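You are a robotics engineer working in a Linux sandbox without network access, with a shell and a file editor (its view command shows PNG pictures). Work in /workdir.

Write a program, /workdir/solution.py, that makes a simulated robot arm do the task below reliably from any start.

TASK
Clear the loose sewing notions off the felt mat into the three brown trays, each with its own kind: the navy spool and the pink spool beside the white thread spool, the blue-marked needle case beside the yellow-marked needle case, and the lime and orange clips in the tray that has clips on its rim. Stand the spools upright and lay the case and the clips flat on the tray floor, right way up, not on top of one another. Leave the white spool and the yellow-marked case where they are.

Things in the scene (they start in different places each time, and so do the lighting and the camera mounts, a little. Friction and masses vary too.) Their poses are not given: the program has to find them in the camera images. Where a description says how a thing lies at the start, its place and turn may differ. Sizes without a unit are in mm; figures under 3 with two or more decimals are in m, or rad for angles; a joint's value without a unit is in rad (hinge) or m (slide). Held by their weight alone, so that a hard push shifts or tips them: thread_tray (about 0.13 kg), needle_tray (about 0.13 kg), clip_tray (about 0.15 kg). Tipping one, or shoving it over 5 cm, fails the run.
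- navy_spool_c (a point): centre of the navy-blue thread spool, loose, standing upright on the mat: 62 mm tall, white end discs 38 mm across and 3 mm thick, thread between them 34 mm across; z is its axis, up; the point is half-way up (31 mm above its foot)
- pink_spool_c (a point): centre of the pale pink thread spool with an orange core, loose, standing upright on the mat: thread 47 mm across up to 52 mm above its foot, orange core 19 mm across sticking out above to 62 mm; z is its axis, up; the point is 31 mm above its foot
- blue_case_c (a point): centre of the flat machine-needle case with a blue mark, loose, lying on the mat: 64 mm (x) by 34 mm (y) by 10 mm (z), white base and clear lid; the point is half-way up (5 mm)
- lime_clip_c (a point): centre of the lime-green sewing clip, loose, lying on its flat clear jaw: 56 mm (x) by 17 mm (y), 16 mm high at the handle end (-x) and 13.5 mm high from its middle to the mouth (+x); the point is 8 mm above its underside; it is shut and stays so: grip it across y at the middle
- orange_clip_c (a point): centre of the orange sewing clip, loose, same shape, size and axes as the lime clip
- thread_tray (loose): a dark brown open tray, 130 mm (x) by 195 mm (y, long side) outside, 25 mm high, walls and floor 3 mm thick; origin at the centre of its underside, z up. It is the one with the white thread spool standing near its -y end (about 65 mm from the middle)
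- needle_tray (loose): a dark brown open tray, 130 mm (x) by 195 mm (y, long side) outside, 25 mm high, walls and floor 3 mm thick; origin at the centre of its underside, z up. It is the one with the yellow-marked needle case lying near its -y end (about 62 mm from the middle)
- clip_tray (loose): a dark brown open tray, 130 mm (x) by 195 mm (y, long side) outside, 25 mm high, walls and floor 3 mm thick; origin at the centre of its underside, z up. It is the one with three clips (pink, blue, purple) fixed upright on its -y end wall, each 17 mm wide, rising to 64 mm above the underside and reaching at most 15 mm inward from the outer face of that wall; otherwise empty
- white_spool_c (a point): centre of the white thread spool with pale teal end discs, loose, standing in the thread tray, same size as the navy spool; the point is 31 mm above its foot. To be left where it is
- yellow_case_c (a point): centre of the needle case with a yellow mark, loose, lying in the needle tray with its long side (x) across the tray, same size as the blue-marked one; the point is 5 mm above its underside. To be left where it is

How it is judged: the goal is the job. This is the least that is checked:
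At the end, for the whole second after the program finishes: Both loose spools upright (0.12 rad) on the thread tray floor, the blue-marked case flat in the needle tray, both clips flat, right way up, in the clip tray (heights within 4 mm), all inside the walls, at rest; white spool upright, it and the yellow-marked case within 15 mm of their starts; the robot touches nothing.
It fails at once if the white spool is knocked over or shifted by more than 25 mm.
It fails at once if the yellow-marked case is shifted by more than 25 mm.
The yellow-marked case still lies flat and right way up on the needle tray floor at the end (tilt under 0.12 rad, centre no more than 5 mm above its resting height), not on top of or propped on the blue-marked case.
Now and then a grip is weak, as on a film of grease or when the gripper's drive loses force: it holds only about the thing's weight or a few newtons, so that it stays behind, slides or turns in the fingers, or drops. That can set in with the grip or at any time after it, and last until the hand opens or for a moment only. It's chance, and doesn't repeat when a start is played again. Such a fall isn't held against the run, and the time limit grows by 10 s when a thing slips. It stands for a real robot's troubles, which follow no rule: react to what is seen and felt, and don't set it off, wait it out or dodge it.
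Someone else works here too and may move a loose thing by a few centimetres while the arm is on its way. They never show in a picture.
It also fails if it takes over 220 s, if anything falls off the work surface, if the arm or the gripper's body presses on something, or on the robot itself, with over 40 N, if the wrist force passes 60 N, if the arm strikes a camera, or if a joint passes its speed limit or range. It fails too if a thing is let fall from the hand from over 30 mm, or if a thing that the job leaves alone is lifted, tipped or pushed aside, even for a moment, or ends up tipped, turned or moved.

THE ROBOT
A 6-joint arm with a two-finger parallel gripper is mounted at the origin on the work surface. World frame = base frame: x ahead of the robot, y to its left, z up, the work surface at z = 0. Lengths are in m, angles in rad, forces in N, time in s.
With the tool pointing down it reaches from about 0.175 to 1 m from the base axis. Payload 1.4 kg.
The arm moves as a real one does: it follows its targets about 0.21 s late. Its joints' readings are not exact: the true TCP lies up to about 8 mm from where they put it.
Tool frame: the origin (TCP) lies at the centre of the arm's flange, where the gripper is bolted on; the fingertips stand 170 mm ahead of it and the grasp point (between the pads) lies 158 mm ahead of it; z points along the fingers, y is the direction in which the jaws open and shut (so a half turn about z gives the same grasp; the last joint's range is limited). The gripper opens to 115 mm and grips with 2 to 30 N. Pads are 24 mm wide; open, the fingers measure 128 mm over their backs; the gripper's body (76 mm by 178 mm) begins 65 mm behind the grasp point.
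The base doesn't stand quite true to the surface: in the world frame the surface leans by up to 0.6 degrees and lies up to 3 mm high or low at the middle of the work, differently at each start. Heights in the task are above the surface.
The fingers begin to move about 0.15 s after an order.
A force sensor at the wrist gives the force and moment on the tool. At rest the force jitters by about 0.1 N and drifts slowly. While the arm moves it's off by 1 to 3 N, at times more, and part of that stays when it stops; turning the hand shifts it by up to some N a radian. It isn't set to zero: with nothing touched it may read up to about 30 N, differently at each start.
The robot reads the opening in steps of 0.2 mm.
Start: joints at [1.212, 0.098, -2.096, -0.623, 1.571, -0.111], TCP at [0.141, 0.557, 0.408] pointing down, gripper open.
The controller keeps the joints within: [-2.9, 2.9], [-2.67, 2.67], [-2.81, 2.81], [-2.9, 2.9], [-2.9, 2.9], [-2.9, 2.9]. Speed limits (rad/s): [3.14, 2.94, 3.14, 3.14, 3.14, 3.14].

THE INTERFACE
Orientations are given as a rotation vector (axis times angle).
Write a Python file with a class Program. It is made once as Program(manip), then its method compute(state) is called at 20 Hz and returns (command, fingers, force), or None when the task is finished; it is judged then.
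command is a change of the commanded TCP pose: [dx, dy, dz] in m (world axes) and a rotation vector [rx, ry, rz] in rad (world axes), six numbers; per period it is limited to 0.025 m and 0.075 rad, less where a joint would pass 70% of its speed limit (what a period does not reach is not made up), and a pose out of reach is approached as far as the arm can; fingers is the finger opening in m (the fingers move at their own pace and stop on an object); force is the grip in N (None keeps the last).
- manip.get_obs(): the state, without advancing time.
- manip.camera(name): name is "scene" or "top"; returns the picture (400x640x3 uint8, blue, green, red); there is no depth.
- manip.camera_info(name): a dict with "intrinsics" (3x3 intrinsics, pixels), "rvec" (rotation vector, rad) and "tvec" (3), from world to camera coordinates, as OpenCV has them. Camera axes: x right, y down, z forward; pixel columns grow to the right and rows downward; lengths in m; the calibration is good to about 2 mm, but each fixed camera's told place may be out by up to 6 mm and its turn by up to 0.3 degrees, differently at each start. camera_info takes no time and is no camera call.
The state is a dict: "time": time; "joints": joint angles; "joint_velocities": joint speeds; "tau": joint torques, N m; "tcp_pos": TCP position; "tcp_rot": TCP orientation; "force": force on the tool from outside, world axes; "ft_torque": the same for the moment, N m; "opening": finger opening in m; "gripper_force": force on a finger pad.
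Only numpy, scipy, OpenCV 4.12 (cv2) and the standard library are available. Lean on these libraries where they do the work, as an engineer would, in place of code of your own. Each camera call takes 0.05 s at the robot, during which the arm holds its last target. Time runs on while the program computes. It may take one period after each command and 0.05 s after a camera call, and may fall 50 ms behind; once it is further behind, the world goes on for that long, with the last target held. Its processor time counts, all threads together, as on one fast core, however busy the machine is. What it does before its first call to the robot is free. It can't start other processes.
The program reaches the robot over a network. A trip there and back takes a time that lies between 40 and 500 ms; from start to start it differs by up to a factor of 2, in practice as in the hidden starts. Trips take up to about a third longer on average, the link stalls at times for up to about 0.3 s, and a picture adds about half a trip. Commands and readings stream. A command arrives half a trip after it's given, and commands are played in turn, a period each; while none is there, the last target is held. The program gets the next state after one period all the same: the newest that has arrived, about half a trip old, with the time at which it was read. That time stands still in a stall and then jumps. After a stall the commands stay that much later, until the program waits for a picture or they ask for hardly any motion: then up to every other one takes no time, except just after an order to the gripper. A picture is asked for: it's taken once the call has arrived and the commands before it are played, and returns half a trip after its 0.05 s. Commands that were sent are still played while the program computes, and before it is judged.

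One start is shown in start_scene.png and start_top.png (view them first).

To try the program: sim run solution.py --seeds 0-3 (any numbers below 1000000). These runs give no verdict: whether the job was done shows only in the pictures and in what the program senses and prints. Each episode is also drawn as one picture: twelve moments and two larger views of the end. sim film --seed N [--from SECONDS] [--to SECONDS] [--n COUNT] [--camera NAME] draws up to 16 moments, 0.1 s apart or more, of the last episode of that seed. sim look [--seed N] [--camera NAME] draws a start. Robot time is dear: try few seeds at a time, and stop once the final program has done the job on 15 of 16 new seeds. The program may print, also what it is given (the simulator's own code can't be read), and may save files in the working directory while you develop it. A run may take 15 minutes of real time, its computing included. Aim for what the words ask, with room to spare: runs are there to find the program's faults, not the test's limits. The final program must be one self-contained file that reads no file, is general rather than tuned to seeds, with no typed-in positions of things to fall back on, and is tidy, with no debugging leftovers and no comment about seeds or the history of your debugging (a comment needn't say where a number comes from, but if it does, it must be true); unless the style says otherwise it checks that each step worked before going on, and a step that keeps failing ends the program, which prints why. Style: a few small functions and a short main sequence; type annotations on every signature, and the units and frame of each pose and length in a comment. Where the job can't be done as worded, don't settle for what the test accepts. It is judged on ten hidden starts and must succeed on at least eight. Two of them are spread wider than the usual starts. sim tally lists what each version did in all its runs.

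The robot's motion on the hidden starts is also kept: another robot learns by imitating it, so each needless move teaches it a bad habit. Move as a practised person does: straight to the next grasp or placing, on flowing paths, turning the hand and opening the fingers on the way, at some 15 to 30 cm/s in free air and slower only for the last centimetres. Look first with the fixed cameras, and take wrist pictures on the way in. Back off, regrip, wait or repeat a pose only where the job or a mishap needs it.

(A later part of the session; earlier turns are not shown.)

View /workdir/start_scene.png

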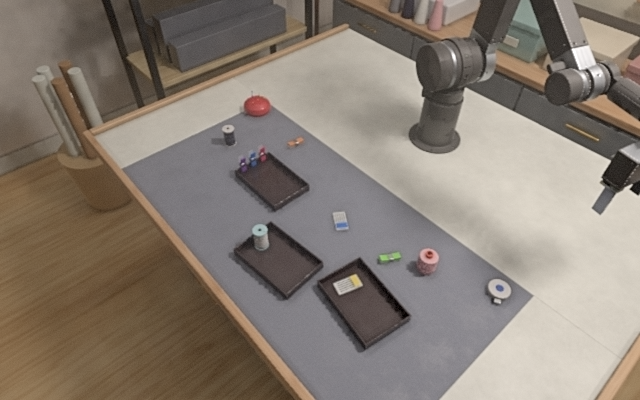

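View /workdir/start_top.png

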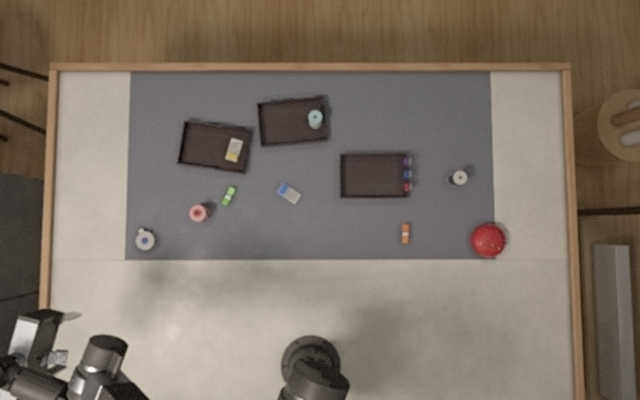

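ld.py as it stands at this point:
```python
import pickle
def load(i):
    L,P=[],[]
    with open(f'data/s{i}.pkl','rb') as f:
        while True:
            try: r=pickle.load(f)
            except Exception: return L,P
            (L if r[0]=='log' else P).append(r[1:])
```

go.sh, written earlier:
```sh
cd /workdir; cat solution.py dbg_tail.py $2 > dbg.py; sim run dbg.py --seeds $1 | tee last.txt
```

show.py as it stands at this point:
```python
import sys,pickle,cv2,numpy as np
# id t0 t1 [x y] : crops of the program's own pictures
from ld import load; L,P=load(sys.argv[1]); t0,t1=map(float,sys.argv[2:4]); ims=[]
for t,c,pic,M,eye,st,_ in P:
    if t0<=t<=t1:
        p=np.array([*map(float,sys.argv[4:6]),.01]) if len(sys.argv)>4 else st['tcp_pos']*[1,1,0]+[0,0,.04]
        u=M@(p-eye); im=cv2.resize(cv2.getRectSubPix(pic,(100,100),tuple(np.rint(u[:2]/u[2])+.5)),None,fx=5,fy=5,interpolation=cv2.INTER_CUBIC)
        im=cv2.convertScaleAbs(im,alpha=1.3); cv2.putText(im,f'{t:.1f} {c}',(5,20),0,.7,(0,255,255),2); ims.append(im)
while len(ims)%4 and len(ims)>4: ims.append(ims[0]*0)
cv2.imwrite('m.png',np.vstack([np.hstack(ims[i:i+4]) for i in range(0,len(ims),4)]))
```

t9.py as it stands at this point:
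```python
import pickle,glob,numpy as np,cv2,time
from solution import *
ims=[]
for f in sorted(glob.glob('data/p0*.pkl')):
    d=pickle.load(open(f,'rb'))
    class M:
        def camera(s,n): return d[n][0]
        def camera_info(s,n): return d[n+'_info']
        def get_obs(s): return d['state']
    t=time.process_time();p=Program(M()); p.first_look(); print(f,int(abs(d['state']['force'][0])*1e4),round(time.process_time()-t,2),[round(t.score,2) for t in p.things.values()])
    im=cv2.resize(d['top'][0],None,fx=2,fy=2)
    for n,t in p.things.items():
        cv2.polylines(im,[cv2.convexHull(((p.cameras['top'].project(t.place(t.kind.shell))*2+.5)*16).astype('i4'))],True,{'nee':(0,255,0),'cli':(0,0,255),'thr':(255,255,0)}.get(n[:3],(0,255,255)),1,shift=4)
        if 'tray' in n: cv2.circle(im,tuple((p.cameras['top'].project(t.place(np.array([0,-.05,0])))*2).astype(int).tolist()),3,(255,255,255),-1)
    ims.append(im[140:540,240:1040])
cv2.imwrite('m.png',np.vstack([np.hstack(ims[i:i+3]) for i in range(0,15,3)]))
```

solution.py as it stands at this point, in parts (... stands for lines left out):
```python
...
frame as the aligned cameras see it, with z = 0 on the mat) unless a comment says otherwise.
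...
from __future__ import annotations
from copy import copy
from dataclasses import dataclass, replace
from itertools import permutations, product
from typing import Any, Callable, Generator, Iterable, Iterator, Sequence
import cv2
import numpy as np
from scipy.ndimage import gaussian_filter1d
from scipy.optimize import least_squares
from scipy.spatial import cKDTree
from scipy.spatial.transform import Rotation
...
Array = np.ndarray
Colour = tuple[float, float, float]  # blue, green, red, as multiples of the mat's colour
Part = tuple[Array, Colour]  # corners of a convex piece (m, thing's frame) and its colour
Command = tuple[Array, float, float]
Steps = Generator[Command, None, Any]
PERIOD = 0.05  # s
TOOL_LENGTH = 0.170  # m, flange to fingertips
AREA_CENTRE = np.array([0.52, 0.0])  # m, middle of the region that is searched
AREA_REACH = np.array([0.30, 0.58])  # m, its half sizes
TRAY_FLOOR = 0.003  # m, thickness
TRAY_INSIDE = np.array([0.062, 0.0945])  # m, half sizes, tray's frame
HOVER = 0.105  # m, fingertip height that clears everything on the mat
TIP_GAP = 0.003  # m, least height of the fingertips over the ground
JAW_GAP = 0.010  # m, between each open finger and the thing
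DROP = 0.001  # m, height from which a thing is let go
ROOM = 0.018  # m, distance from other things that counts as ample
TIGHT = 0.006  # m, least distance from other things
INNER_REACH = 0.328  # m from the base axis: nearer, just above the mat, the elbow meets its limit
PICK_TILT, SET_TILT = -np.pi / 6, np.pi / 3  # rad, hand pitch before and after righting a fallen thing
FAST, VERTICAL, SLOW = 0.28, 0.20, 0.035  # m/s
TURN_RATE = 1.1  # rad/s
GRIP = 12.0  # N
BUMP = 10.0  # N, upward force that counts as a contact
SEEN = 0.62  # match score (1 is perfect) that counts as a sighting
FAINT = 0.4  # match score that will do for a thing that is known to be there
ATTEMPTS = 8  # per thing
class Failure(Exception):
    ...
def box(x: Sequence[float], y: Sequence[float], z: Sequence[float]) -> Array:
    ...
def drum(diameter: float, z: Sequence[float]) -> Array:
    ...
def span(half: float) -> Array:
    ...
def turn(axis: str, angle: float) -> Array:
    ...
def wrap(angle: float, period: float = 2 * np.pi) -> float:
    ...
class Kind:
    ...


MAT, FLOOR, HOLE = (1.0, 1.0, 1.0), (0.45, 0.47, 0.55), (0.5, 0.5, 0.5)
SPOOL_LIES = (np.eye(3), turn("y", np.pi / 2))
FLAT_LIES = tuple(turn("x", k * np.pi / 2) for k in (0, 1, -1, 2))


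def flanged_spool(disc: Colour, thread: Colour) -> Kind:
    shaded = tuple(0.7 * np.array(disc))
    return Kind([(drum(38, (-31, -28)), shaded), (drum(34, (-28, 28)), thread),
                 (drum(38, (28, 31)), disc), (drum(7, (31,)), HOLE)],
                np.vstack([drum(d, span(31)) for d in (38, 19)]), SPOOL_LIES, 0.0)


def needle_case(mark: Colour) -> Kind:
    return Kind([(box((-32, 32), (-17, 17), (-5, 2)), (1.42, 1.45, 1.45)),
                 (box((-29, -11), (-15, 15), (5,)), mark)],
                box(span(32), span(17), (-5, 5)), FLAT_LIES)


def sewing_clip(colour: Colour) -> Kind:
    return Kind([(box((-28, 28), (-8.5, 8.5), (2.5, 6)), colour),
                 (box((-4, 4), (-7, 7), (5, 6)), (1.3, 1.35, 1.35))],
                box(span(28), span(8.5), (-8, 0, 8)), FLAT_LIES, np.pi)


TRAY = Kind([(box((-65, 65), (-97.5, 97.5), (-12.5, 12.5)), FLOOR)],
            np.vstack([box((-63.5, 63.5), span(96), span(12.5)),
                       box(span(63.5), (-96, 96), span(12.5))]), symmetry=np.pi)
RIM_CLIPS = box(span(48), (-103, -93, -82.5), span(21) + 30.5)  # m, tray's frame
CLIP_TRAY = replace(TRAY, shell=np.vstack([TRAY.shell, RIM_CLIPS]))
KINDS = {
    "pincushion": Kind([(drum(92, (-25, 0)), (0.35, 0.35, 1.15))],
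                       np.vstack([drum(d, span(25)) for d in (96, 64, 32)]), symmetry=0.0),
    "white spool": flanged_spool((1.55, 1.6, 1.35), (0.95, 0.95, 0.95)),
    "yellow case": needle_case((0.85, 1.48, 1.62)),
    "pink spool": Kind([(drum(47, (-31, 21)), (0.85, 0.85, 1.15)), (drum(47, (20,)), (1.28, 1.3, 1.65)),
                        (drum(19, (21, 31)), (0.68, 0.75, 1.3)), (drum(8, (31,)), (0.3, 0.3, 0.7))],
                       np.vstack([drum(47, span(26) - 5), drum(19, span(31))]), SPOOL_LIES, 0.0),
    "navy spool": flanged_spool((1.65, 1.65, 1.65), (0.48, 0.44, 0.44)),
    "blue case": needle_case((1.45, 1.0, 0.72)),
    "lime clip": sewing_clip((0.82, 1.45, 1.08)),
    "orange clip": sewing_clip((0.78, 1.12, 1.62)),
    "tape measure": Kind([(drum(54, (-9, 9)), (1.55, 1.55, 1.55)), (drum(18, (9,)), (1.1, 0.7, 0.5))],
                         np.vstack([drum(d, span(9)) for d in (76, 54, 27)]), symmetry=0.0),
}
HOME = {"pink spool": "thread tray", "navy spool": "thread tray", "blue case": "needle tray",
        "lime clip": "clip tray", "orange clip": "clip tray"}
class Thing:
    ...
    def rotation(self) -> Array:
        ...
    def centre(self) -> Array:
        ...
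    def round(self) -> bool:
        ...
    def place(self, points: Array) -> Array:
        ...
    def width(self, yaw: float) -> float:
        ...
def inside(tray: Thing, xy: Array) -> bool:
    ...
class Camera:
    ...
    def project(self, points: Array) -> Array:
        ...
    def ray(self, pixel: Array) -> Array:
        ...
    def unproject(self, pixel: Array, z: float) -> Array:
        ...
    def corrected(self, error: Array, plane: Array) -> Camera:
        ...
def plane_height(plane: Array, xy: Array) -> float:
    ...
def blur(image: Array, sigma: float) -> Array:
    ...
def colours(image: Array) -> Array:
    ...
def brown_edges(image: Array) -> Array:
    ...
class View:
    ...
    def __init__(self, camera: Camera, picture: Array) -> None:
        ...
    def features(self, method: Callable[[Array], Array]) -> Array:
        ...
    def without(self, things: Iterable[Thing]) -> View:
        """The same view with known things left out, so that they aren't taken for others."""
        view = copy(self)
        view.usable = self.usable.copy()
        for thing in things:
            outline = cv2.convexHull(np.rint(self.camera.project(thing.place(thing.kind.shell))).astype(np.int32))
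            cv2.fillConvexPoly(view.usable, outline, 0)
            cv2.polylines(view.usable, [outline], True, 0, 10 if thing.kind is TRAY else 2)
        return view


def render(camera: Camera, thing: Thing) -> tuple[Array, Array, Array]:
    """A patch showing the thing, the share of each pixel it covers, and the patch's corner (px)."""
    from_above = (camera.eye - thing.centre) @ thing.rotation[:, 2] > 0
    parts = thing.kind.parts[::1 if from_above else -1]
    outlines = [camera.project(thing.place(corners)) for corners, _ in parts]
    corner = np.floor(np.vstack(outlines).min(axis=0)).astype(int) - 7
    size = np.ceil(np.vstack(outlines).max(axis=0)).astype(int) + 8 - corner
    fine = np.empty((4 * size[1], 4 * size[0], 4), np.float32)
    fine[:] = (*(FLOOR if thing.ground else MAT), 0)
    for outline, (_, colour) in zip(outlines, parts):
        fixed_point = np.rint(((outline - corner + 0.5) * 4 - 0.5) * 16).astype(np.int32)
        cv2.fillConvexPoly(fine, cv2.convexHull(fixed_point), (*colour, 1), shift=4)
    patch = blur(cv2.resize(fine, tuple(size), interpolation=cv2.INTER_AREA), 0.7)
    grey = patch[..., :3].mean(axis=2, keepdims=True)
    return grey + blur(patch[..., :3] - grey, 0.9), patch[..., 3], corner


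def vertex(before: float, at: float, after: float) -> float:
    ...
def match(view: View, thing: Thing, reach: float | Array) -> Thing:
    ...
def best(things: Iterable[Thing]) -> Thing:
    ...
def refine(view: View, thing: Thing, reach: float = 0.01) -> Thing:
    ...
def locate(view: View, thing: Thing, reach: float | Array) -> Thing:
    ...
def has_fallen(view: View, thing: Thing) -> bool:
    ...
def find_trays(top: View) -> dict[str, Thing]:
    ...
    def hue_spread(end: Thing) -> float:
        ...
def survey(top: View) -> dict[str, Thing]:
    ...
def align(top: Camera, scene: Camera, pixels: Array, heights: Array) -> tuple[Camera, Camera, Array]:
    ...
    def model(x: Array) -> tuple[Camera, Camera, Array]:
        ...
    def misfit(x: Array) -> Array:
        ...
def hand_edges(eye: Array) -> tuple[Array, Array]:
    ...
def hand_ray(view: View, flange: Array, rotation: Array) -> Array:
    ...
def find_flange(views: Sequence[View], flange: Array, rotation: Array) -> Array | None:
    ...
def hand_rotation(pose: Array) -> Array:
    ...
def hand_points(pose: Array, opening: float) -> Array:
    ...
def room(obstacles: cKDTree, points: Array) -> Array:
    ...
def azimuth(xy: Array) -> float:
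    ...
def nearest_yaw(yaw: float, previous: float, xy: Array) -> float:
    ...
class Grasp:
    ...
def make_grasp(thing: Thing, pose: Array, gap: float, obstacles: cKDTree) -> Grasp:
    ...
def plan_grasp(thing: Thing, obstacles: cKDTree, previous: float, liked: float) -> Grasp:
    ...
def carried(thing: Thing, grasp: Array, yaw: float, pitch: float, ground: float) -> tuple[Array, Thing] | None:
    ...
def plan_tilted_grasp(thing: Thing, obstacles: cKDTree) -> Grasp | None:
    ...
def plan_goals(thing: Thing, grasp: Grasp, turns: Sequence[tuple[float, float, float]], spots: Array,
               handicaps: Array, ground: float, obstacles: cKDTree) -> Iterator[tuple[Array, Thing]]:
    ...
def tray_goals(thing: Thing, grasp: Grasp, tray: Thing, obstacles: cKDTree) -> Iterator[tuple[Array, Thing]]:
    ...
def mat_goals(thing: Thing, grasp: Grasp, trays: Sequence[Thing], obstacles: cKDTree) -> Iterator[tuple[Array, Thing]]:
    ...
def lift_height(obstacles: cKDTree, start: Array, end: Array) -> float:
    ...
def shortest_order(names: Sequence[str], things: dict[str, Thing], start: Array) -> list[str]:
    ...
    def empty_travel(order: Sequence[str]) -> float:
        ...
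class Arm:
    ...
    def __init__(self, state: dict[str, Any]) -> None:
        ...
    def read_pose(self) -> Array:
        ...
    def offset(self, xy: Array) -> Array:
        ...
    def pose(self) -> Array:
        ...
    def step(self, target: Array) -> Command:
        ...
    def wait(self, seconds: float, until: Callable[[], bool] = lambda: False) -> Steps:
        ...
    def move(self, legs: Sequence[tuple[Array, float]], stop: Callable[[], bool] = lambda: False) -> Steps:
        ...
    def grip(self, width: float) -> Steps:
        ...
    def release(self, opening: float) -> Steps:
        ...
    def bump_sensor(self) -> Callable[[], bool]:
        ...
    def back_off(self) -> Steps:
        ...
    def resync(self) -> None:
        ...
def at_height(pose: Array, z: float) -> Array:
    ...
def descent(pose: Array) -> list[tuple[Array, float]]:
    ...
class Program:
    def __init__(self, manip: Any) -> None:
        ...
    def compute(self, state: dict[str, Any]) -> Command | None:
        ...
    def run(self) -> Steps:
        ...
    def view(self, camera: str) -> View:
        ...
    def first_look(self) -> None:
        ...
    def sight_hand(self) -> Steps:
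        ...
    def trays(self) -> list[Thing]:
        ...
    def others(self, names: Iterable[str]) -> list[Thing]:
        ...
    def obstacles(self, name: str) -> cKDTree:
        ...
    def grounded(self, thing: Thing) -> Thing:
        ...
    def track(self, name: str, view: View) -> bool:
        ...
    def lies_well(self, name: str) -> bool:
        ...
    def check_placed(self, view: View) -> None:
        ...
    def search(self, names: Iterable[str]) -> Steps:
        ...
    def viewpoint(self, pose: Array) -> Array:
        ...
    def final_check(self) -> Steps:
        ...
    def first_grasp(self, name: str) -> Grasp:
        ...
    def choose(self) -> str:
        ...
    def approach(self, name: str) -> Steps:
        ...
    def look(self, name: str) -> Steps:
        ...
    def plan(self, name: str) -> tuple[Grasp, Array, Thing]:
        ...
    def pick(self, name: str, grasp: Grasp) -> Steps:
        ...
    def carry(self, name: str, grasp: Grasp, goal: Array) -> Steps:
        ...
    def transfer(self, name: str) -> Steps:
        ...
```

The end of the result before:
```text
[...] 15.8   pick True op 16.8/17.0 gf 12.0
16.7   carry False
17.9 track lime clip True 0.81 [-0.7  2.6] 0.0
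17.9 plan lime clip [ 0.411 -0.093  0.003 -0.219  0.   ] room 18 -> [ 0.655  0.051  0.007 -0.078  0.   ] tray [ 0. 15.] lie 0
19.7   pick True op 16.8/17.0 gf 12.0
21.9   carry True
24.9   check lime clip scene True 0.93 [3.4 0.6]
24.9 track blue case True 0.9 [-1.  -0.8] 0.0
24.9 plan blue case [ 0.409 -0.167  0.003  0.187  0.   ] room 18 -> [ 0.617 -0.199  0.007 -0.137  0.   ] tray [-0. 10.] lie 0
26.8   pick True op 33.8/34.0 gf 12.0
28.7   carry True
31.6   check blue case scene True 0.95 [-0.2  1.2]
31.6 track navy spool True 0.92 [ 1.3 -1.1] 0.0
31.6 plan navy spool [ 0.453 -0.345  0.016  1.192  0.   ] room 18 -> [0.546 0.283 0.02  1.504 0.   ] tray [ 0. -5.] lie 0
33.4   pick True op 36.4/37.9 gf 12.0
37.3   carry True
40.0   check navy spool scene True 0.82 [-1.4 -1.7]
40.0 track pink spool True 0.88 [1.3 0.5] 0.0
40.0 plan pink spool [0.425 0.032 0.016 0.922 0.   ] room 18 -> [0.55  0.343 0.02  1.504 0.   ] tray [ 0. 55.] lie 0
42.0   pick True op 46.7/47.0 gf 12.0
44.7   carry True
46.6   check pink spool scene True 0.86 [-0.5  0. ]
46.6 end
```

```bash
cd /workdir; cat > exp1.py <<'E'

_Q=Program
class Program(_Q):
    def first_look(s):
        if not s.things: super().first_look()
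    def run(s):
        s.first_look()
        for n,turns in PLAN:
            for k in range(turns):
                t=s.things[n]; ob=s.obstacles(n)
                if t.round: t=s.things[n]=replace(t,yaw=azimuth(t.xy)+np.pi)
                yield from s.approach(n); t=s.things[n]
                depth=min(.01,(t.centre[2]-.009)/.866); G=[]
                for j in range(4):
                    sw=wrap(t.yaw+j*np.pi/2-azimuth(t.xy)); pose=np.array([*t.centre,azimuth(t.xy)+sw,PICK_TILT]); pose[:3]+=depth*hand_rotation(pose)[:,2]
                    r=carried(t,pose,pose[3],SET_TILT,0.)
                    if r and r[1].lie!=0 and abs(sw)<2.6: G.append((abs(sw),make_grasp(t,pose,JAW_GAP,ob)))
                if t.round and not G:
                    t=s.things[n]=replace(t,yaw=azimuth(t.xy)); pose=np.array([*t.centre,azimuth(t.xy),PICK_TILT]); pose[:3]+=depth*hand_rotation(pose)[:,2]; G=[(0,make_grasp(t,pose,JAW_GAP,ob))]
                if not G: s.say('cannot topple',n); break
                g=min(G,key=lambda x:x[0])[1]
                if g.room<.01: s.say('no room',n); break
                goal,pl=next(mat_goals(t,g,s.trays(),ob)); s.say('TOPPLE',n,g.pose,goal,pl.lie,pl.yaw)
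                yield from s.pick(n,g); yield from s.carry(n,g,goal); yield from s.arm.release(g.opening); s.things[n]=pl
                here=s.arm.pose; xy=np.array([.19,np.copysign(.28,here[1])])
                yield from s.arm.move([(at_height(here,HOVER),VERTICAL),(np.array([*xy,.14,0,0]),FAST)])
                a,b=s.view('top'),s.view('scene'); s.things[n]=refine(a,pl,.02); s.things[n]=replace(s.things[n],yaw=pl.yaw); s.say('LIES',n,pl.lie,s.things[n].xy,(s.things[n].xy-pl.xy)*1000)
        yield from super().run()
E
(echo "PLAN=[('pink spool',1),('navy spool',1),('lime clip',1),('orange clip',2),('blue case',2)]"; cat exp1.py) > e.py; bash go.sh 0 e.py; cat last.log
```

```text
seed 0: ran (147.22 s, 15.77 s of it while the program computed)
  peaks (forces smoothed over 0.04 s; joint_speed as a share of its limit): {'wrist_N': 13.9, 'joint_speed': 0.52}
  printed:
    id 55717
    No hold on the blue case.
    No hold on the blue case.
    No hold on the blue case.
    No hold on the blue case.
    No hold on the blue case.
    No hold on the blue case.
    No hold on the blue case.
    No hold on the blue case.
    Giving up: the blue case is not in its tray after 8 attempts.
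seed 0 drawn, picture: /workdir/pics/film_37_0.png
1 run
== 55717
0.6 first {'needle': 0.93, 'yellow': 0.96, 'thread': 0.93, 'white ': 0.94, 'clip t': 0.8, 'pincus': 0.95, 'pink s': 0.93, 'navy s': 0.85, 'blue c': 0.93, 'lime c': 0.86, 'orange': 0.78, 'tape m': 0.49} [0.0013 0.002  0.0078]
6.4 hand [-1.9  2.  -4.1] [0.  0.2 0.1]
6.4 track pink spool True 0.84 [1.1 1.6] 0.0
6.4 TOPPLE pink spool [ 0.4154 -0.1768  0.0223 -0.4024 -0.5236] [ 0.4055 -0.1627  0.0195 -1.6     1.0472] 1 -1.5999999999999996
9.4   pick True op 46.7/47.0 gf 12.0
13.2   carry True
16.8 LIES pink spool 1 [ 0.3958 -0.1627] [-9.4867  8.6221]
19.1 track navy spool True 0.92 [ 1.  -0.9] 0.0
19.1 TOPPLE navy spool [ 0.5502 -0.0915  0.0223 -0.1648 -0.5236] [ 0.5222 -0.0708  0.015  -1.35    1.0472] 1 -1.3499999999999994
21.9   pick True op 33.7/38.0 gf 12.0
25.6   carry True
29.5 LIES navy spool 1 [ 0.5223 -0.0804] [-1.739 -1.24 ]
31.7 track lime clip True 0.76 [-1.1  0.7] 0.0
31.7 no room lime clip
34.5 hand [-3.3 -1.3 -5.6] [ 0.1 -0.   0.1]
34.5 track orange clip True 0.82 [-0.1  0.3] 0.0
34.5 TOPPLE orange clip [ 0.4375  0.1631  0.009  -0.8937 -0.5236] [ 0.4422  0.1604  0.0134 -0.85    1.0472] 1 0.7207963267948977
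37.5   pick True op 53.9/56.0 gf 12.5
41.3   carry True
45.1 LIES orange clip 1 [0.4343 0.1663] [-7.2134  5.0917]
48.1 track orange clip False 0.5 [0. 0.] 0.0
48.1 SEARCH ['orange clip']
50.3   found orange clip [ 0.2546 -0.4692] lie 1 yaw 4.35 0.0 0.73 False
50.3 no room orange clip
53.6 track blue case True 0.87 [-0.7 -0.3] 0.0
53.6 TOPPLE blue case [ 0.5347  0.3921  0.009   0.6388 -0.5236] [ 0.497   0.3731  0.0203 -0.55    1.0472] 2 -2.1207963267948955
56.5   pick True op 63.5/64.0 gf 12.3
60.4   carry True
64.0 LIES blue case 2 [0.4934 0.3835] [-0.1289  8.2988]
67.4 track blue case False 0.7 [0. 0.] 0.0
67.4 SEARCH ['blue case']
69.7   found blue case [0.2806 0.4216] lie 3 yaw 1.54 0.0 0.62 False
69.7 no room blue case
74.2 hand [-3.1  0.7 -5. ] [-0.   0.1  0.1]
74.2 track blue case True 0.59 [3.5 1.7] 0.0
74.2 plan blue case [0.284 0.423 0.003 1.538 0.   ] room 18 -> [0.382 0.322 0.004 1.4   0.   ] tray [-303.  412.] lie 3
76.2   pick False op 25.2/34.0 gf 0.0
76.5 SEARCH ['blue case']
80.1   found blue case [0.2807 0.4213] lie 3 yaw 1.54 0.0 0.63 False
83.6 track blue case True 0.59 [3.1 1.7] 0.0
83.6 plan blue case [0.284 0.423 0.003 1.542 0.   ] room 18 -> [0.382 0.322 0.004 1.4   0.   ] tray [-303.  412.] lie 3
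85.5   pick False op 23.7/34.0 gf 0.0
85.8 SEARCH ['blue case']
89.0   found blue case [0.2806 0.4214] lie 3 yaw 1.54 0.0 0.63 False
93.0 track blue case True 0.59 [3.  1.7] 0.0
93.0 plan blue case [0.284 0.423 0.003 1.538 0.   ] room 18 -> [0.382 0.322 0.004 1.4   0.   ] tray [-303.  412.] lie 3
94.8   pick False op 23.7/34.0 gf 0.0
95.2 SEARCH ['blue case']
98.4   found blue case [0.2807 0.4211] lie 3 yaw 1.54 0.0 0.64 False
102.2 track blue case True 0.59 [2.9 1.7] 0.0
102.2 plan blue case [0.284 0.423 0.003 1.542 0.   ] room 18 -> [0.382 0.322 0.004 1.4   0.   ] tray [-303.  412.] lie 3
104.1   pick False op 23.7/34.0 gf 0.0
104.4 SEARCH ['blue case']
107.6   found blue case [0.2806 0.4212] lie 3 yaw 1.54 0.0 0.64 False
111.0 track blue case True 0.59 [3.  1.7] 0.0
111.0 plan blue case [0.284 0.423 0.003 1.539 0.   ] room 18 -> [0.382 0.322 0.004 1.4   0.   ] tray [-303.  412.] lie 3
112.9   pick False op 25.2/34.0 gf 0.0
113.2 SEARCH ['blue case']
116.5   found blue case [0.2806 0.4214] lie 3 yaw 1.54 0.0 0.64 False
120.1 track blue case True 0.59 [3.2 1.7] 0.0
120.1 plan blue case [0.284 0.423 0.003 1.536 0.   ] room 18 -> [0.382 0.322 0.004 1.4   0.   ] tray [-303.  412.] lie 3
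121.9   pick False op 25.2/34.0 gf 0.0
122.3 SEARCH ['blue case']
125.5   found blue case [0.2806 0.4213] lie 3 yaw 1.54 0.0 0.63 False
129.3 track blue case True 0.58 [3.  1.7] 0.0
129.3 plan blue case [0.284 0.423 0.003 1.539 0.   ] room 18 -> [0.382 0.322 0.004 1.4   0.   ] tray [-303.  412.] lie 3
131.2   pick False op 25.2/34.0 gf 0.0
131.5 SEARCH ['blue case']
134.7   found blue case [0.2806 0.4213] lie 3 yaw 1.54 0.0 0.63 False
138.5 track blue case True 0.59 [3.  1.7] 0.0
138.5 plan blue case [0.284 0.423 0.003 1.541 0.   ] room 18 -> [0.382 0.322 0.004 1.4   0.   ] tray [-303.  412.] lie 3
140.4   pick False op 21.2/34.0 gf 0.0
140.7 SEARCH ['blue case']
143.9   found blue case [0.2806 0.4214] lie 3 yaw 1.54 0.0 0.63 False
143.9 end
```

```bash
cd /workdir; cat > crops.py <<'E'
import sys,cv2,numpy as np
from ld import load
def crops(i,items,n=44,z=9):
    L,P=load(i); ims=[]
    for t0,xy in items:
        for t,c,pic,M,eye,st,_ in [p for p in P if t0-1.2<=p[0]<=t0+.06][-2:]:
            u=M@(np.array([*xy,.012])-eye); im=cv2.resize(cv2.getRectSubPix(pic,(n,n),tuple(np.rint(u[:2]/u[2])+.5)),None,fx=z,fy=z,interpolation=cv2.INTER_CUBIC)
            im=cv2.convertScaleAbs(im,alpha=1.2); cv2.putText(im,f'{t:.1f} {c}',(5,20),0,.7,(0,255,255),2); ims.append(im)
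    return ims
def save(ims):
    while len(ims)%4: ims.append(ims[0]*0)
    cv2.imwrite('m.png',np.vstack([np.hstack(ims[i:i+4]) for i in range(0,len(ims),4)]))
E
python3 -c "
from crops import *
save(crops(55717,[(16.8,(.396,-.163)),(29.5,(.522,-.08)),(45.1,(.434,.166)),(64,(.493,.383))]))"; sim film --seed 0 --from 7 --to 15 --n 12
```

View /workdir/m.png

```text
picture: /workdir/pics/part_7_0.png
```

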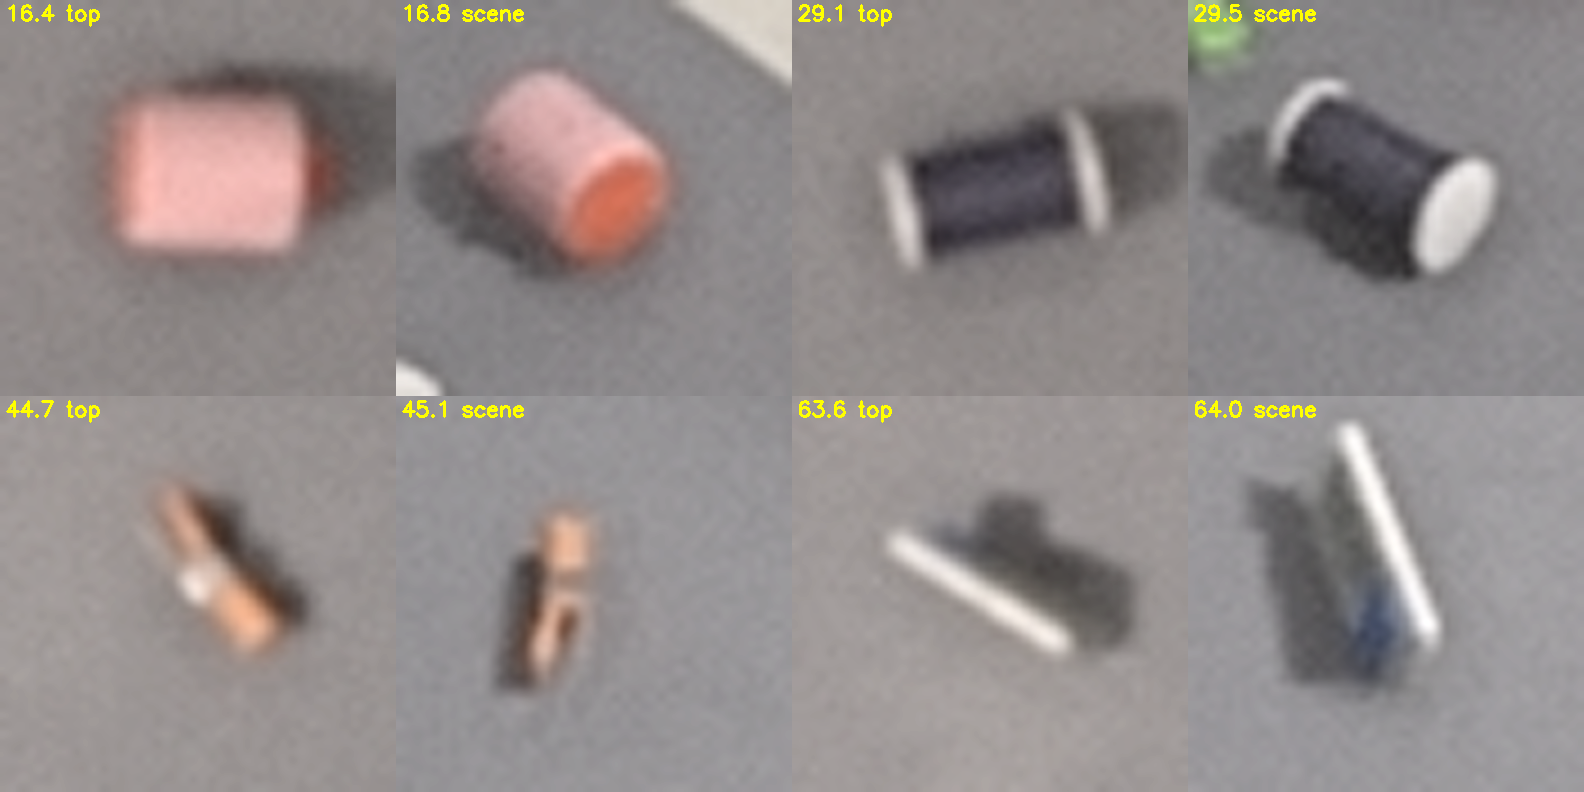

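```bash
cd /workdir; python3 - <<'E'
s=open('exp1.py').read()
s=s.replace("        yield from super().run()","        if FINISH: yield from super().run()")
s=s.replace("                yield from s.approach(n); t=s.things[n]","                s.searched={n}; yield from s.approach(n); t=s.things[n]=s.things[n] if t.lie==0 and not t.round else replace(t,xy=s.things[n].xy if t.round else t.xy)")
s=s.replace("s.things[n]=refine(a,pl,.02); s.things[n]=replace(s.things[n],yaw=pl.yaw)","s.things[n]=match(a,pl,.012) if pl.kind.symmetry==0 else pl")
s=s.replace("            for k in range(turns):","            for k in range(turns):")
open('exp1.py','w').write(s)
E
(echo "FINISH=False;PLAN=[('lime clip',2),('orange clip',2),('blue case',2),('pink spool',1),('navy spool',1)]"; cat exp1.py) > e.py; bash go.sh 3-5 e.py; grep -E 'LIES|==|no room|cannot|pick' last.log
```

```text
seed 3: ran (115.47 s, 1.93 s of it while the program computed)
  peaks (forces smoothed over 0.04 s; joint_speed as a share of its limit): {'wrist_N': 23.8, 'joint_speed': 0.54}; upsets: ['navy_spool was moved 25 mm at 35.6 s']
  printed:
    id 50582
seed 4: ran (91.52 s, 1.17 s of it while the program computed)
  peaks (forces smoothed over 0.04 s; joint_speed as a share of its limit): {'wrist_N': 6.41, 'joint_speed': 0.51}
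  printed:
    id 125927
seed 5: ran (86.94 s, 1.68 s of it while the program computed)
  peaks (forces smoothed over 0.04 s; joint_speed as a share of its limit): {'wrist_N': 5.94, 'joint_speed': 0.57}
  printed:
    id 24595
seed 3 drawn, picture: /workdir/pics/film_40_3.png
seed 4 drawn, picture: /workdir/pics/film_40_4.png
seed 5 drawn, picture: /workdir/pics/film_40_5.png
3 run
== 50582
9.8   pick True op 53.4/56.0 gf 12.2
18.0 LIES lime clip 1 [0.4742 0.3994] [0. 0.]
25.0   pick True op 55.4/56.0 gf 12.0
33.1 LIES lime clip 3 [0.4742 0.3994] [0. 0.]
40.8   pick True op 53.8/56.0 gf 11.8
48.8 LIES orange clip 1 [ 0.4772 -0.2305] [0. 0.]
55.9   pick True op 55.4/56.0 gf 12.0
64.0 LIES orange clip 3 [ 0.4772 -0.2305] [0. 0.]
70.3   pick False op 53.0/64.0 gf 4.6
74.0 LIES blue case 1 [0.4007 0.2457] [0. 0.]
82.2   pick False op 52.5/64.0 gf 0.0
86.1 LIES blue case 3 [0.4007 0.2457] [0. 0.]
92.2   pick True op 46.7/47.0 gf 12.0
100.1 LIES pink spool 1 [ 0.552  -0.0833] [-1.7559  0.3906]
106.0   pick True op 35.1/38.0 gf 12.1
114.0 LIES navy spool 1 [ 0.4928 -0.3767] [-0.7243 -1.4861]
== 125927
8.5   pick True op 53.6/56.0 gf 12.1
16.5 LIES lime clip 1 [0.4742 0.3994] [0. 0.]
23.3   pick True op 55.0/56.0 gf 8.8
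31.4 LIES lime clip 3 [0.4742 0.3994] [0. 0.]
35.0 no room orange clip
40.4   pick True op 61.9/64.0 gf 12.0
48.2 LIES blue case 1 [0.4329 0.183 ] [0. 0.]
55.3   pick True op 63.9/64.0 gf 12.0
63.2 LIES blue case 3 [0.4232 0.2044] [0. 0.]
69.3   pick True op 46.7/47.0 gf 12.0
77.2 LIES pink spool 1 [ 0.3977 -0.1842] [1.5451 7.1467]
82.2   pick True op 34.8/38.0 gf 12.4
90.0 LIES navy spool 1 [ 0.4318 -0.0682] [-3.2185 -2.4554]
== 24595
6.4 no room lime clip
12.5   pick True op 53.8/56.0 gf 11.6
20.2 LIES orange clip 1 [0.3879 0.2654] [0. 0.]
26.8   pick True op 55.6/56.0 gf 12.0
34.4 LIES orange clip 3 [0.3879 0.2654] [0. 0.]
40.2   pick True op 63.0/64.0 gf 12.0
47.8 LIES blue case 1 [ 0.4053 -0.1713] [0. 0.]
54.6   pick True op 64.1/64.0 gf 12.0
62.3 LIES blue case 3 [ 0.4053 -0.1713] [0. 0.]
67.0   pick True op 46.7/47.0 gf 12.0
71.2 LIES pink spool 1 [0.4234 0.0298] [-14.4315 -14.1359]
77.9   pick True op 34.9/38.0 gf 12.2
85.5 LIES navy spool 1 [ 0.4478 -0.3363] [1.9518 2.6066]
```

```bash
cd /workdir; cat > fall.py <<'E'
import re
ITEMS=[('55717',16.8,'pink spool',1,(.396,-.163)),('55717',29.5,'navy spool',1,(.522,-.08)),('55717',45.1,'orange clip',1,(.434,.166)),('55717',64,'blue case',2,(.493,.383))]
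for l in open('fall.log'):
    if l.startswith('=='): i=l.split()[1]
    m=re.match(r'([\d.]+) LIES (\w+ \w+) (\d) \[(.*?)\]',l)
    if m: ITEMS.append((i,float(m[1]),m[2],int(m[3]),tuple(map(float,m[4].split()))))
E
cp last.log fall.log; mkdir -p keep; for i in 55717 50582 125927 24595; do cp data/s$i.pkl data/sF$i.pkl; done; python3 -c "
from crops import *
from fall import *
ims=[x for i,t,n,l,xy in ITEMS[4:] for x in crops('F'+i,[(t,xy)],40,6)]
while len(ims)%8: ims.append(ims[0]*0)
cv2.imwrite('m.png',np.vstack([np.hstack(ims[i:i+8]) for i in range(0,len(ims),8)]))"
```

View /workdir/m.png

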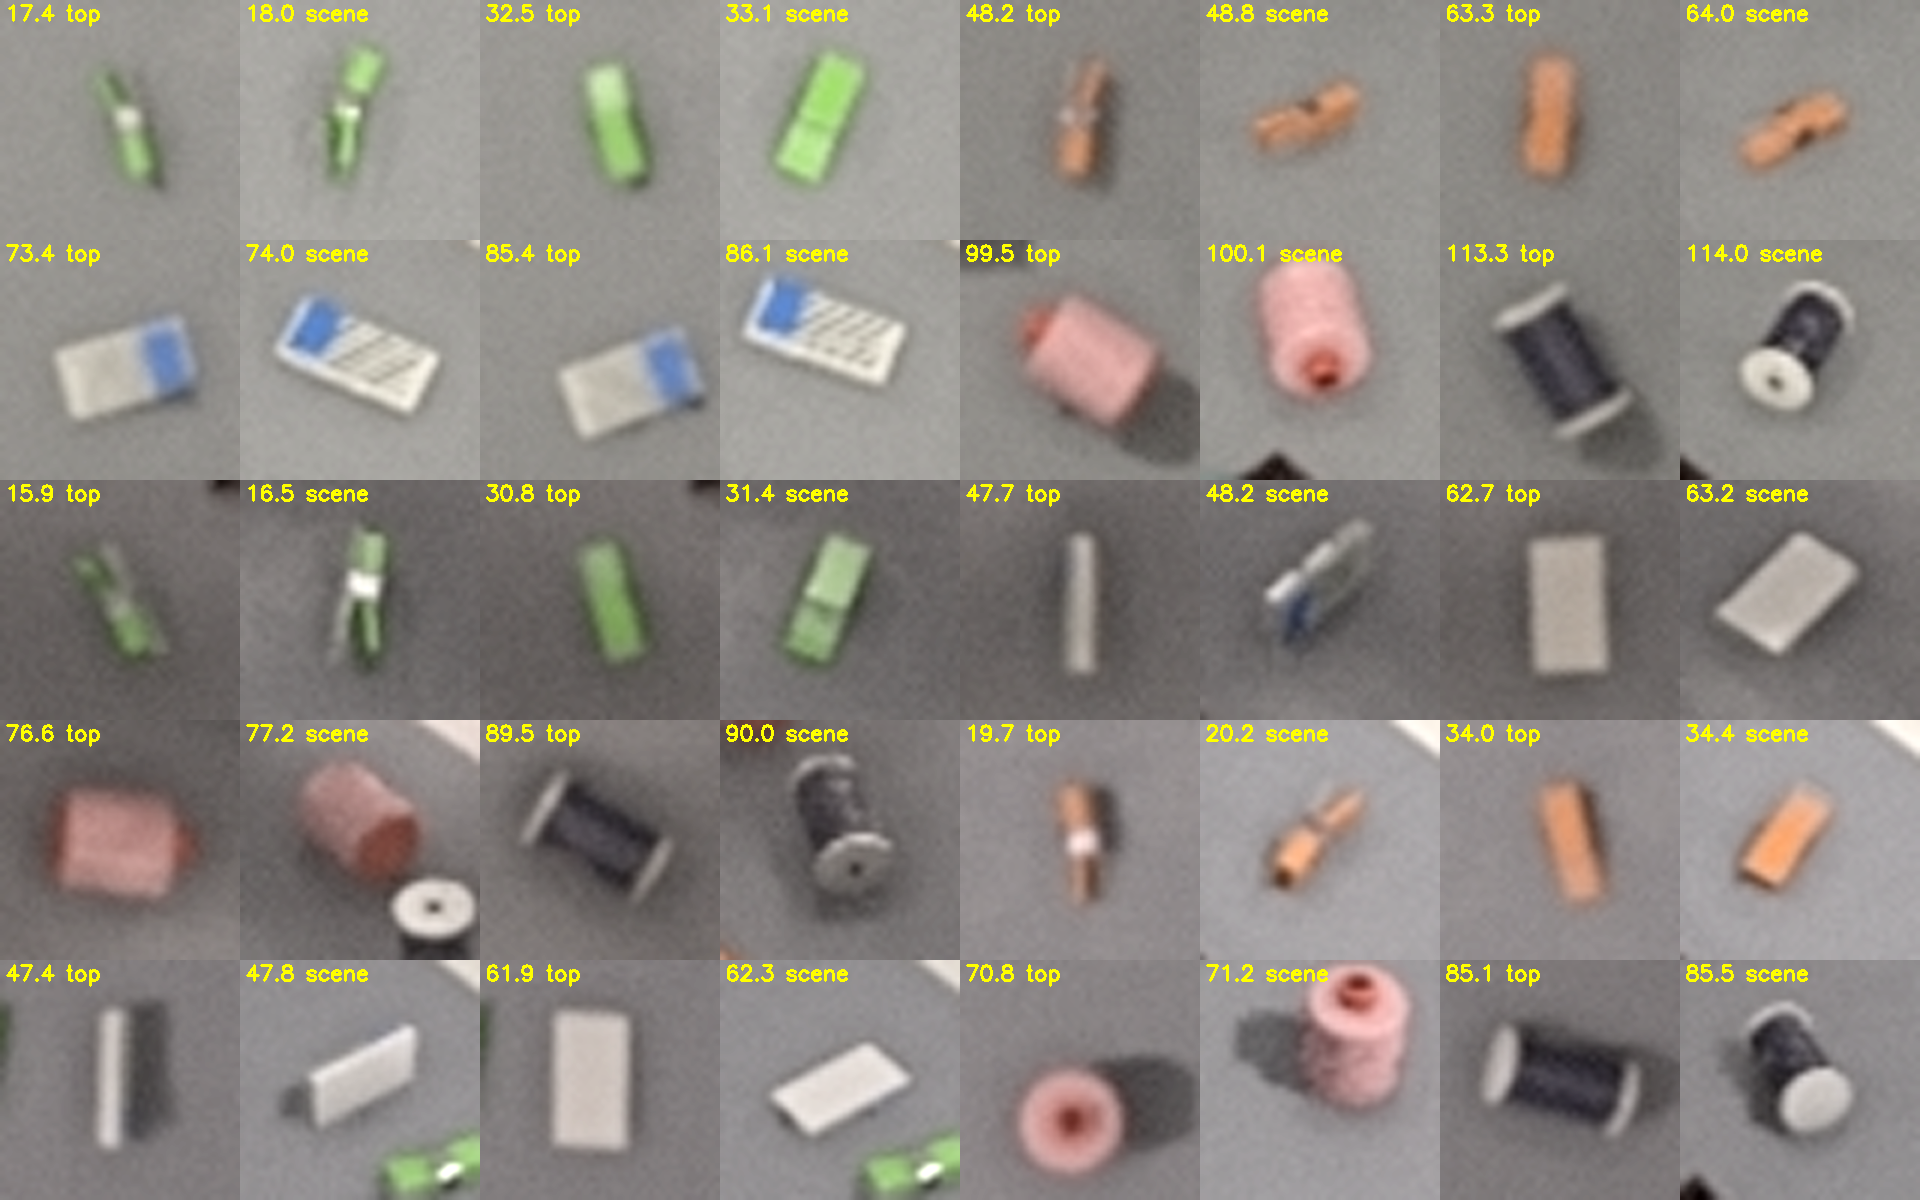

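```bash
cd /workdir; python3 - <<'E'
s=open('solution.py').read()
def rep(a,b):
    global s
    assert s.count(a)==1,(s.count(a),a); s=s.replace(a,b)
def between(a,b,new):
    global s
    i=s.index(a); j=s.index(b,i) if b else len(s); s=s[:i]+new+s[j:]
between("def flanged_spool","TRAY = Kind",'''def flanged_spool(disc: Colour, thread: Colour) -> Kind:
    return Kind([(drum(38, (-31, -28)), disc), (drum(34, (-28, 28)), thread),
                 (drum(38, (28, 31)), disc), (drum(7, (31,)), HOLE)],
                np.vstack([drum(d, span(31)) for d in (38, 19)]), SPOOL_LIES, 0.0)


def needle_case(mark: Colour) -> Kind:
    return Kind([(box((-32, 32), (-17, 17), (-5, 1)), (1.42, 1.45, 1.45)),
                 (box((-29, -11), (-15, 15), (4,)), mark)],
                box(span(32), span(17), (-5, 5)), FLAT_LIES)


def sewing_clip(colour: Colour) -> Kind:
    """The coloured jaw (mouth and handle) and the spring; the clear jaw hardly shows."""
    sides = (-8.5, 8.5)
    return Kind([(box((2, 28), sides, (-2.5, 5.5)), colour),
                 (np.vstack([box((-28,), sides, (4.5, 8)), box((2,), sides, (1.5, 5.5))]), colour),
                 (box((-3.5, 3.5), (-7, 7), (1, 6)), (1.3, 1.35, 1.35))],
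                box(span(28), span(8.5), (-8, 0, 8)), FLAT_LIES)


''')
rep("[(drum(47, (-31, 21)), (0.85, 0.85, 1.15)), (drum(47, (20,)), (1.28, 1.3, 1.65)),","[(drum(36, (-31, -29)), (0.68, 0.8, 1.45)), (drum(47, (-29, 20)), (1.24, 1.26, 1.62)),")
rep("(0.68, 0.75, 1.3)","(0.72, 0.82, 1.45)")
rep("flanged_spool((1.55, 1.6, 1.35), (0.95, 0.95, 0.95))","flanged_spool((1.55, 1.6, 1.35), (1.3, 1.3, 1.3))")
rep("(0.48, 0.44, 0.44)","(0.62, 0.56, 0.56)")
rep("[(drum(92, (-25, 0)), (0.35, 0.35, 1.15))]","[(drum(92, (-25, 0)), (0.35, 0.35, 1.15))]")
between("    parts = thing.kind.parts[::","    patch = blur(",'''    faces = []
    for corners, colour in thing.kind.parts[::1 if from_above else -1]:
        points = thing.place(corners)
        lit = points[:, 2] > points[:, 2].max() - max(LIT, LITF * np.ptp(points[:, 2]))
        faces += [(view, SHADE * np.array(colour)) for view in ()]
        faces += [(camera.project(points), SHADE * np.array(colour)), (camera.project(points[lit]), colour)]
    pixels = np.vstack([outline for outline, _ in faces])
    corner = np.floor(pixels.min(axis=0)).astype(int) - 7
    size = np.ceil(pixels.max(axis=0)).astype(int) + 8 - corner
    fine = np.empty((4 * size[1], 4 * size[0], 4), np.float32)
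    fine[:] = (*(FLOOR if thing.ground else MAT), 0)
    for outline, colour in faces:
        fixed_point = np.rint(((outline - corner + 0.5) * 4 - 0.5) * 16).astype(np.int32)
        cv2.fillConvexPoly(fine, cv2.convexHull(fixed_point), (*colour, 1), shift=4)
'''.replace("        faces += [(view, SHADE * np.array(colour)) for view in ()]\n",""))
rep("def render(","LIT=0.003;LITF=.3;SHADE=.7\ndef render(")
rep("def render(","def render(")
rep('''            cv2.polylines(view.usable, [outline], True, 0, 10 if thing.kind is TRAY else 2)
        return view
''','''            cv2.polylines(view.usable, [outline], True, 0, 10 if thing.kind is TRAY else 2)
        return view

    def changed_since(self, earlier: View) -> View:
        """The same view with only those places left in that have changed or were left out earlier."""
        changed = np.linalg.norm(self.features(colours) - earlier.features(colours), axis=2) > 0.25
        view = copy(self)
        view.usable = self.usable * cv2.dilate((changed | (earlier.usable == 0)).astype(np.uint8), np.ones((15, 15)))
        return view
''')
open('solution.py','w').write(s)
E
cat > t11.py <<'E'
import solution as S, pickle,glob,numpy as np,cv2,os
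from solution import *
from ld import load
from fall import ITEMS
np.set_printoptions(precision=2,suppress=True,linewidth=200)
D=[]
for i,t0,n,l,xy in ITEMS:
    if (i,t0) in(('50582',74.0),('50582',86.1),('24595',71.2)): continue
    L,P=load('F'+i); pp=[p for p in P if t0-1.2<=p[0]<=t0+.06][-2:]
    xy0,yaw,lie,g=pp[0][6][n]
    oth=[Thing(KINDS[k],*v) for k,v in pp[0][6].items() if k in KINDS and k!=n]
    D.append((n,[View(Camera(p[3],p[4]),p[2]).without(oth) for p in pp],Thing(KINDS[n],np.array(xy),yaw,lie)))
if not os.path.exists('up.pkl'):
  U=[]
  for f in sorted(glob.glob('data/p0*.pkl')):
    d=pickle.load(open(f,'rb'))
    class M:
        def camera(s,n): return d[n][0]
        def camera_info(s,n): return d[n+'_info']
        def get_obs(s): return d['state']
    p=Program(M()); p.first_look(); U.append(([(p.cameras[c].matrix,p.cameras[c].eye,d[c][1]) for c in('top','scene')],{k:(t.xy,t.yaw,0,t.ground) for k,t in p.things.items() if k in KINDS}))
  pickle.dump(U,open('up.pkl','wb'))
for vs,T in pickle.load(open('up.pkl','rb')):
    V=[View(Camera(a,b),c) for a,b,c in vs]
    for n in HOME: D.append((n,[v.without([Thing(KINDS[k],*x) for k,x in T.items() if k!=n]) for v in V],Thing(KINDS[n],*T[n])))
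def cands(V,t):
    out=[]
    for lie in range(len(t.kind.lies)):
        a=locate(V[0],replace(t,lie=lie),.03)
        for c in [a]+([] if a.round else [refine(V[0],replace(a,yaw=a.yaw+np.pi))]):
            b=match(V[1],c,.004); out.append((c,c.score,b.score))
    return out
if __name__=='__main__':
  R={}
  for n,V,t in D:
    C=cands(V,replace(t,kind=S.KINDS[n]))
    ok=lambda c:c.rotation[:,2]@t.rotation[:,2]>.8
    g=max([c for c in C if ok(c[0])],key=lambda c:c[1]+c[2],default=(None,0,0)); b=max([c for c in C if not ok(c[0])],key=lambda c:c[1]+c[2])
    if t.lie: print(n,t.lie,np.array(g[1:]),'wrong',b[0].lie,np.array(b[1:]),'' if sum(g[1:])>sum(b[1:]) else 'XXX')
    else: R.setdefault(n,[]).append((g[1],g[2],g[1]+g[2]-b[1]-b[2]))
  for n,v in R.items(): print(n,np.mean(v,0),np.min(v,0),np.sort(np.array(v)[:,2])[:4])
E
python3 t11.py
```

```text
pink spool 1 [0.86 0.86] wrong 1 [0.83 0.83] 
navy spool 1 [0.85 0.75] wrong 1 [0.85 0.73] 
orange clip 1 [0.52 0.55] wrong 0 [0.61 0.61] XXX
blue case 2 [0.58 0.7 ] wrong 2 [0.54 0.55] 
lime clip 1 [0.67 0.72] wrong 2 [0.71 0.72] XXX
lime clip 3 [0.77 0.84] wrong 0 [0.82 0.9 ] XXX
orange clip 1 [0.7  0.91] wrong 0 [0.73 0.89] XXX
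orange clip 3 [0.9 0.9] wrong 0 [0.91 0.88] 
pink spool 1 [0.91 0.94] wrong 1 [0.87 0.88] 
navy spool 1 [0.85 0.87] wrong 1 [0.85 0.87] 
lime clip 1 [0.65 0.44] wrong 0 [0.7  0.52] XXX
lime clip 3 [0.72 0.55] wrong 0 [0.83 0.71] XXX
blue case 1 [0.67 0.74] wrong 1 [0.66 0.55] 
blue case 3 [0.85 0.77] wrong 0 [0.46 0.41] 
pink spool 1 [0.93 0.9 ] wrong 1 [0.9  0.86] 
navy spool 1 [0.79 0.7 ] wrong 1 [0.8  0.69] 
orange clip 1 [0.58 0.83] wrong 1 [0.62 0.86] XXX
orange clip 3 [0.82 0.89] wrong 0 [0.86 0.86] XXX
blue case 1 [0.61 0.41] wrong 3 [0.41 0.5 ] 
blue case 3 [0.88 0.88] wrong 0 [0.47 0.49] 
navy spool 1 [0.84 0.77] wrong 1 [0.83 0.74] 
pink spool [0.91 0.88 0.42] [0.78 0.79 0.33] [0.33 0.34 0.36 0.38]
navy spool [0.87 0.9  1.11] [0.8  0.77 0.66] [0.66 0.91 0.92 0.94]
blue case [0.92 0.86 0.74] [0.83 0.6  0.44] [0.44 0.51 0.52 0.54]
lime clip [0.84 0.77 0.26] [0.71 0.61 0.03] [0.03 0.12 0.18 0.2 ]
orange clip [0.87 0.84 0.18] [0.7  0.64 0.02] [0.02 0.11 0.12 0.12]
```

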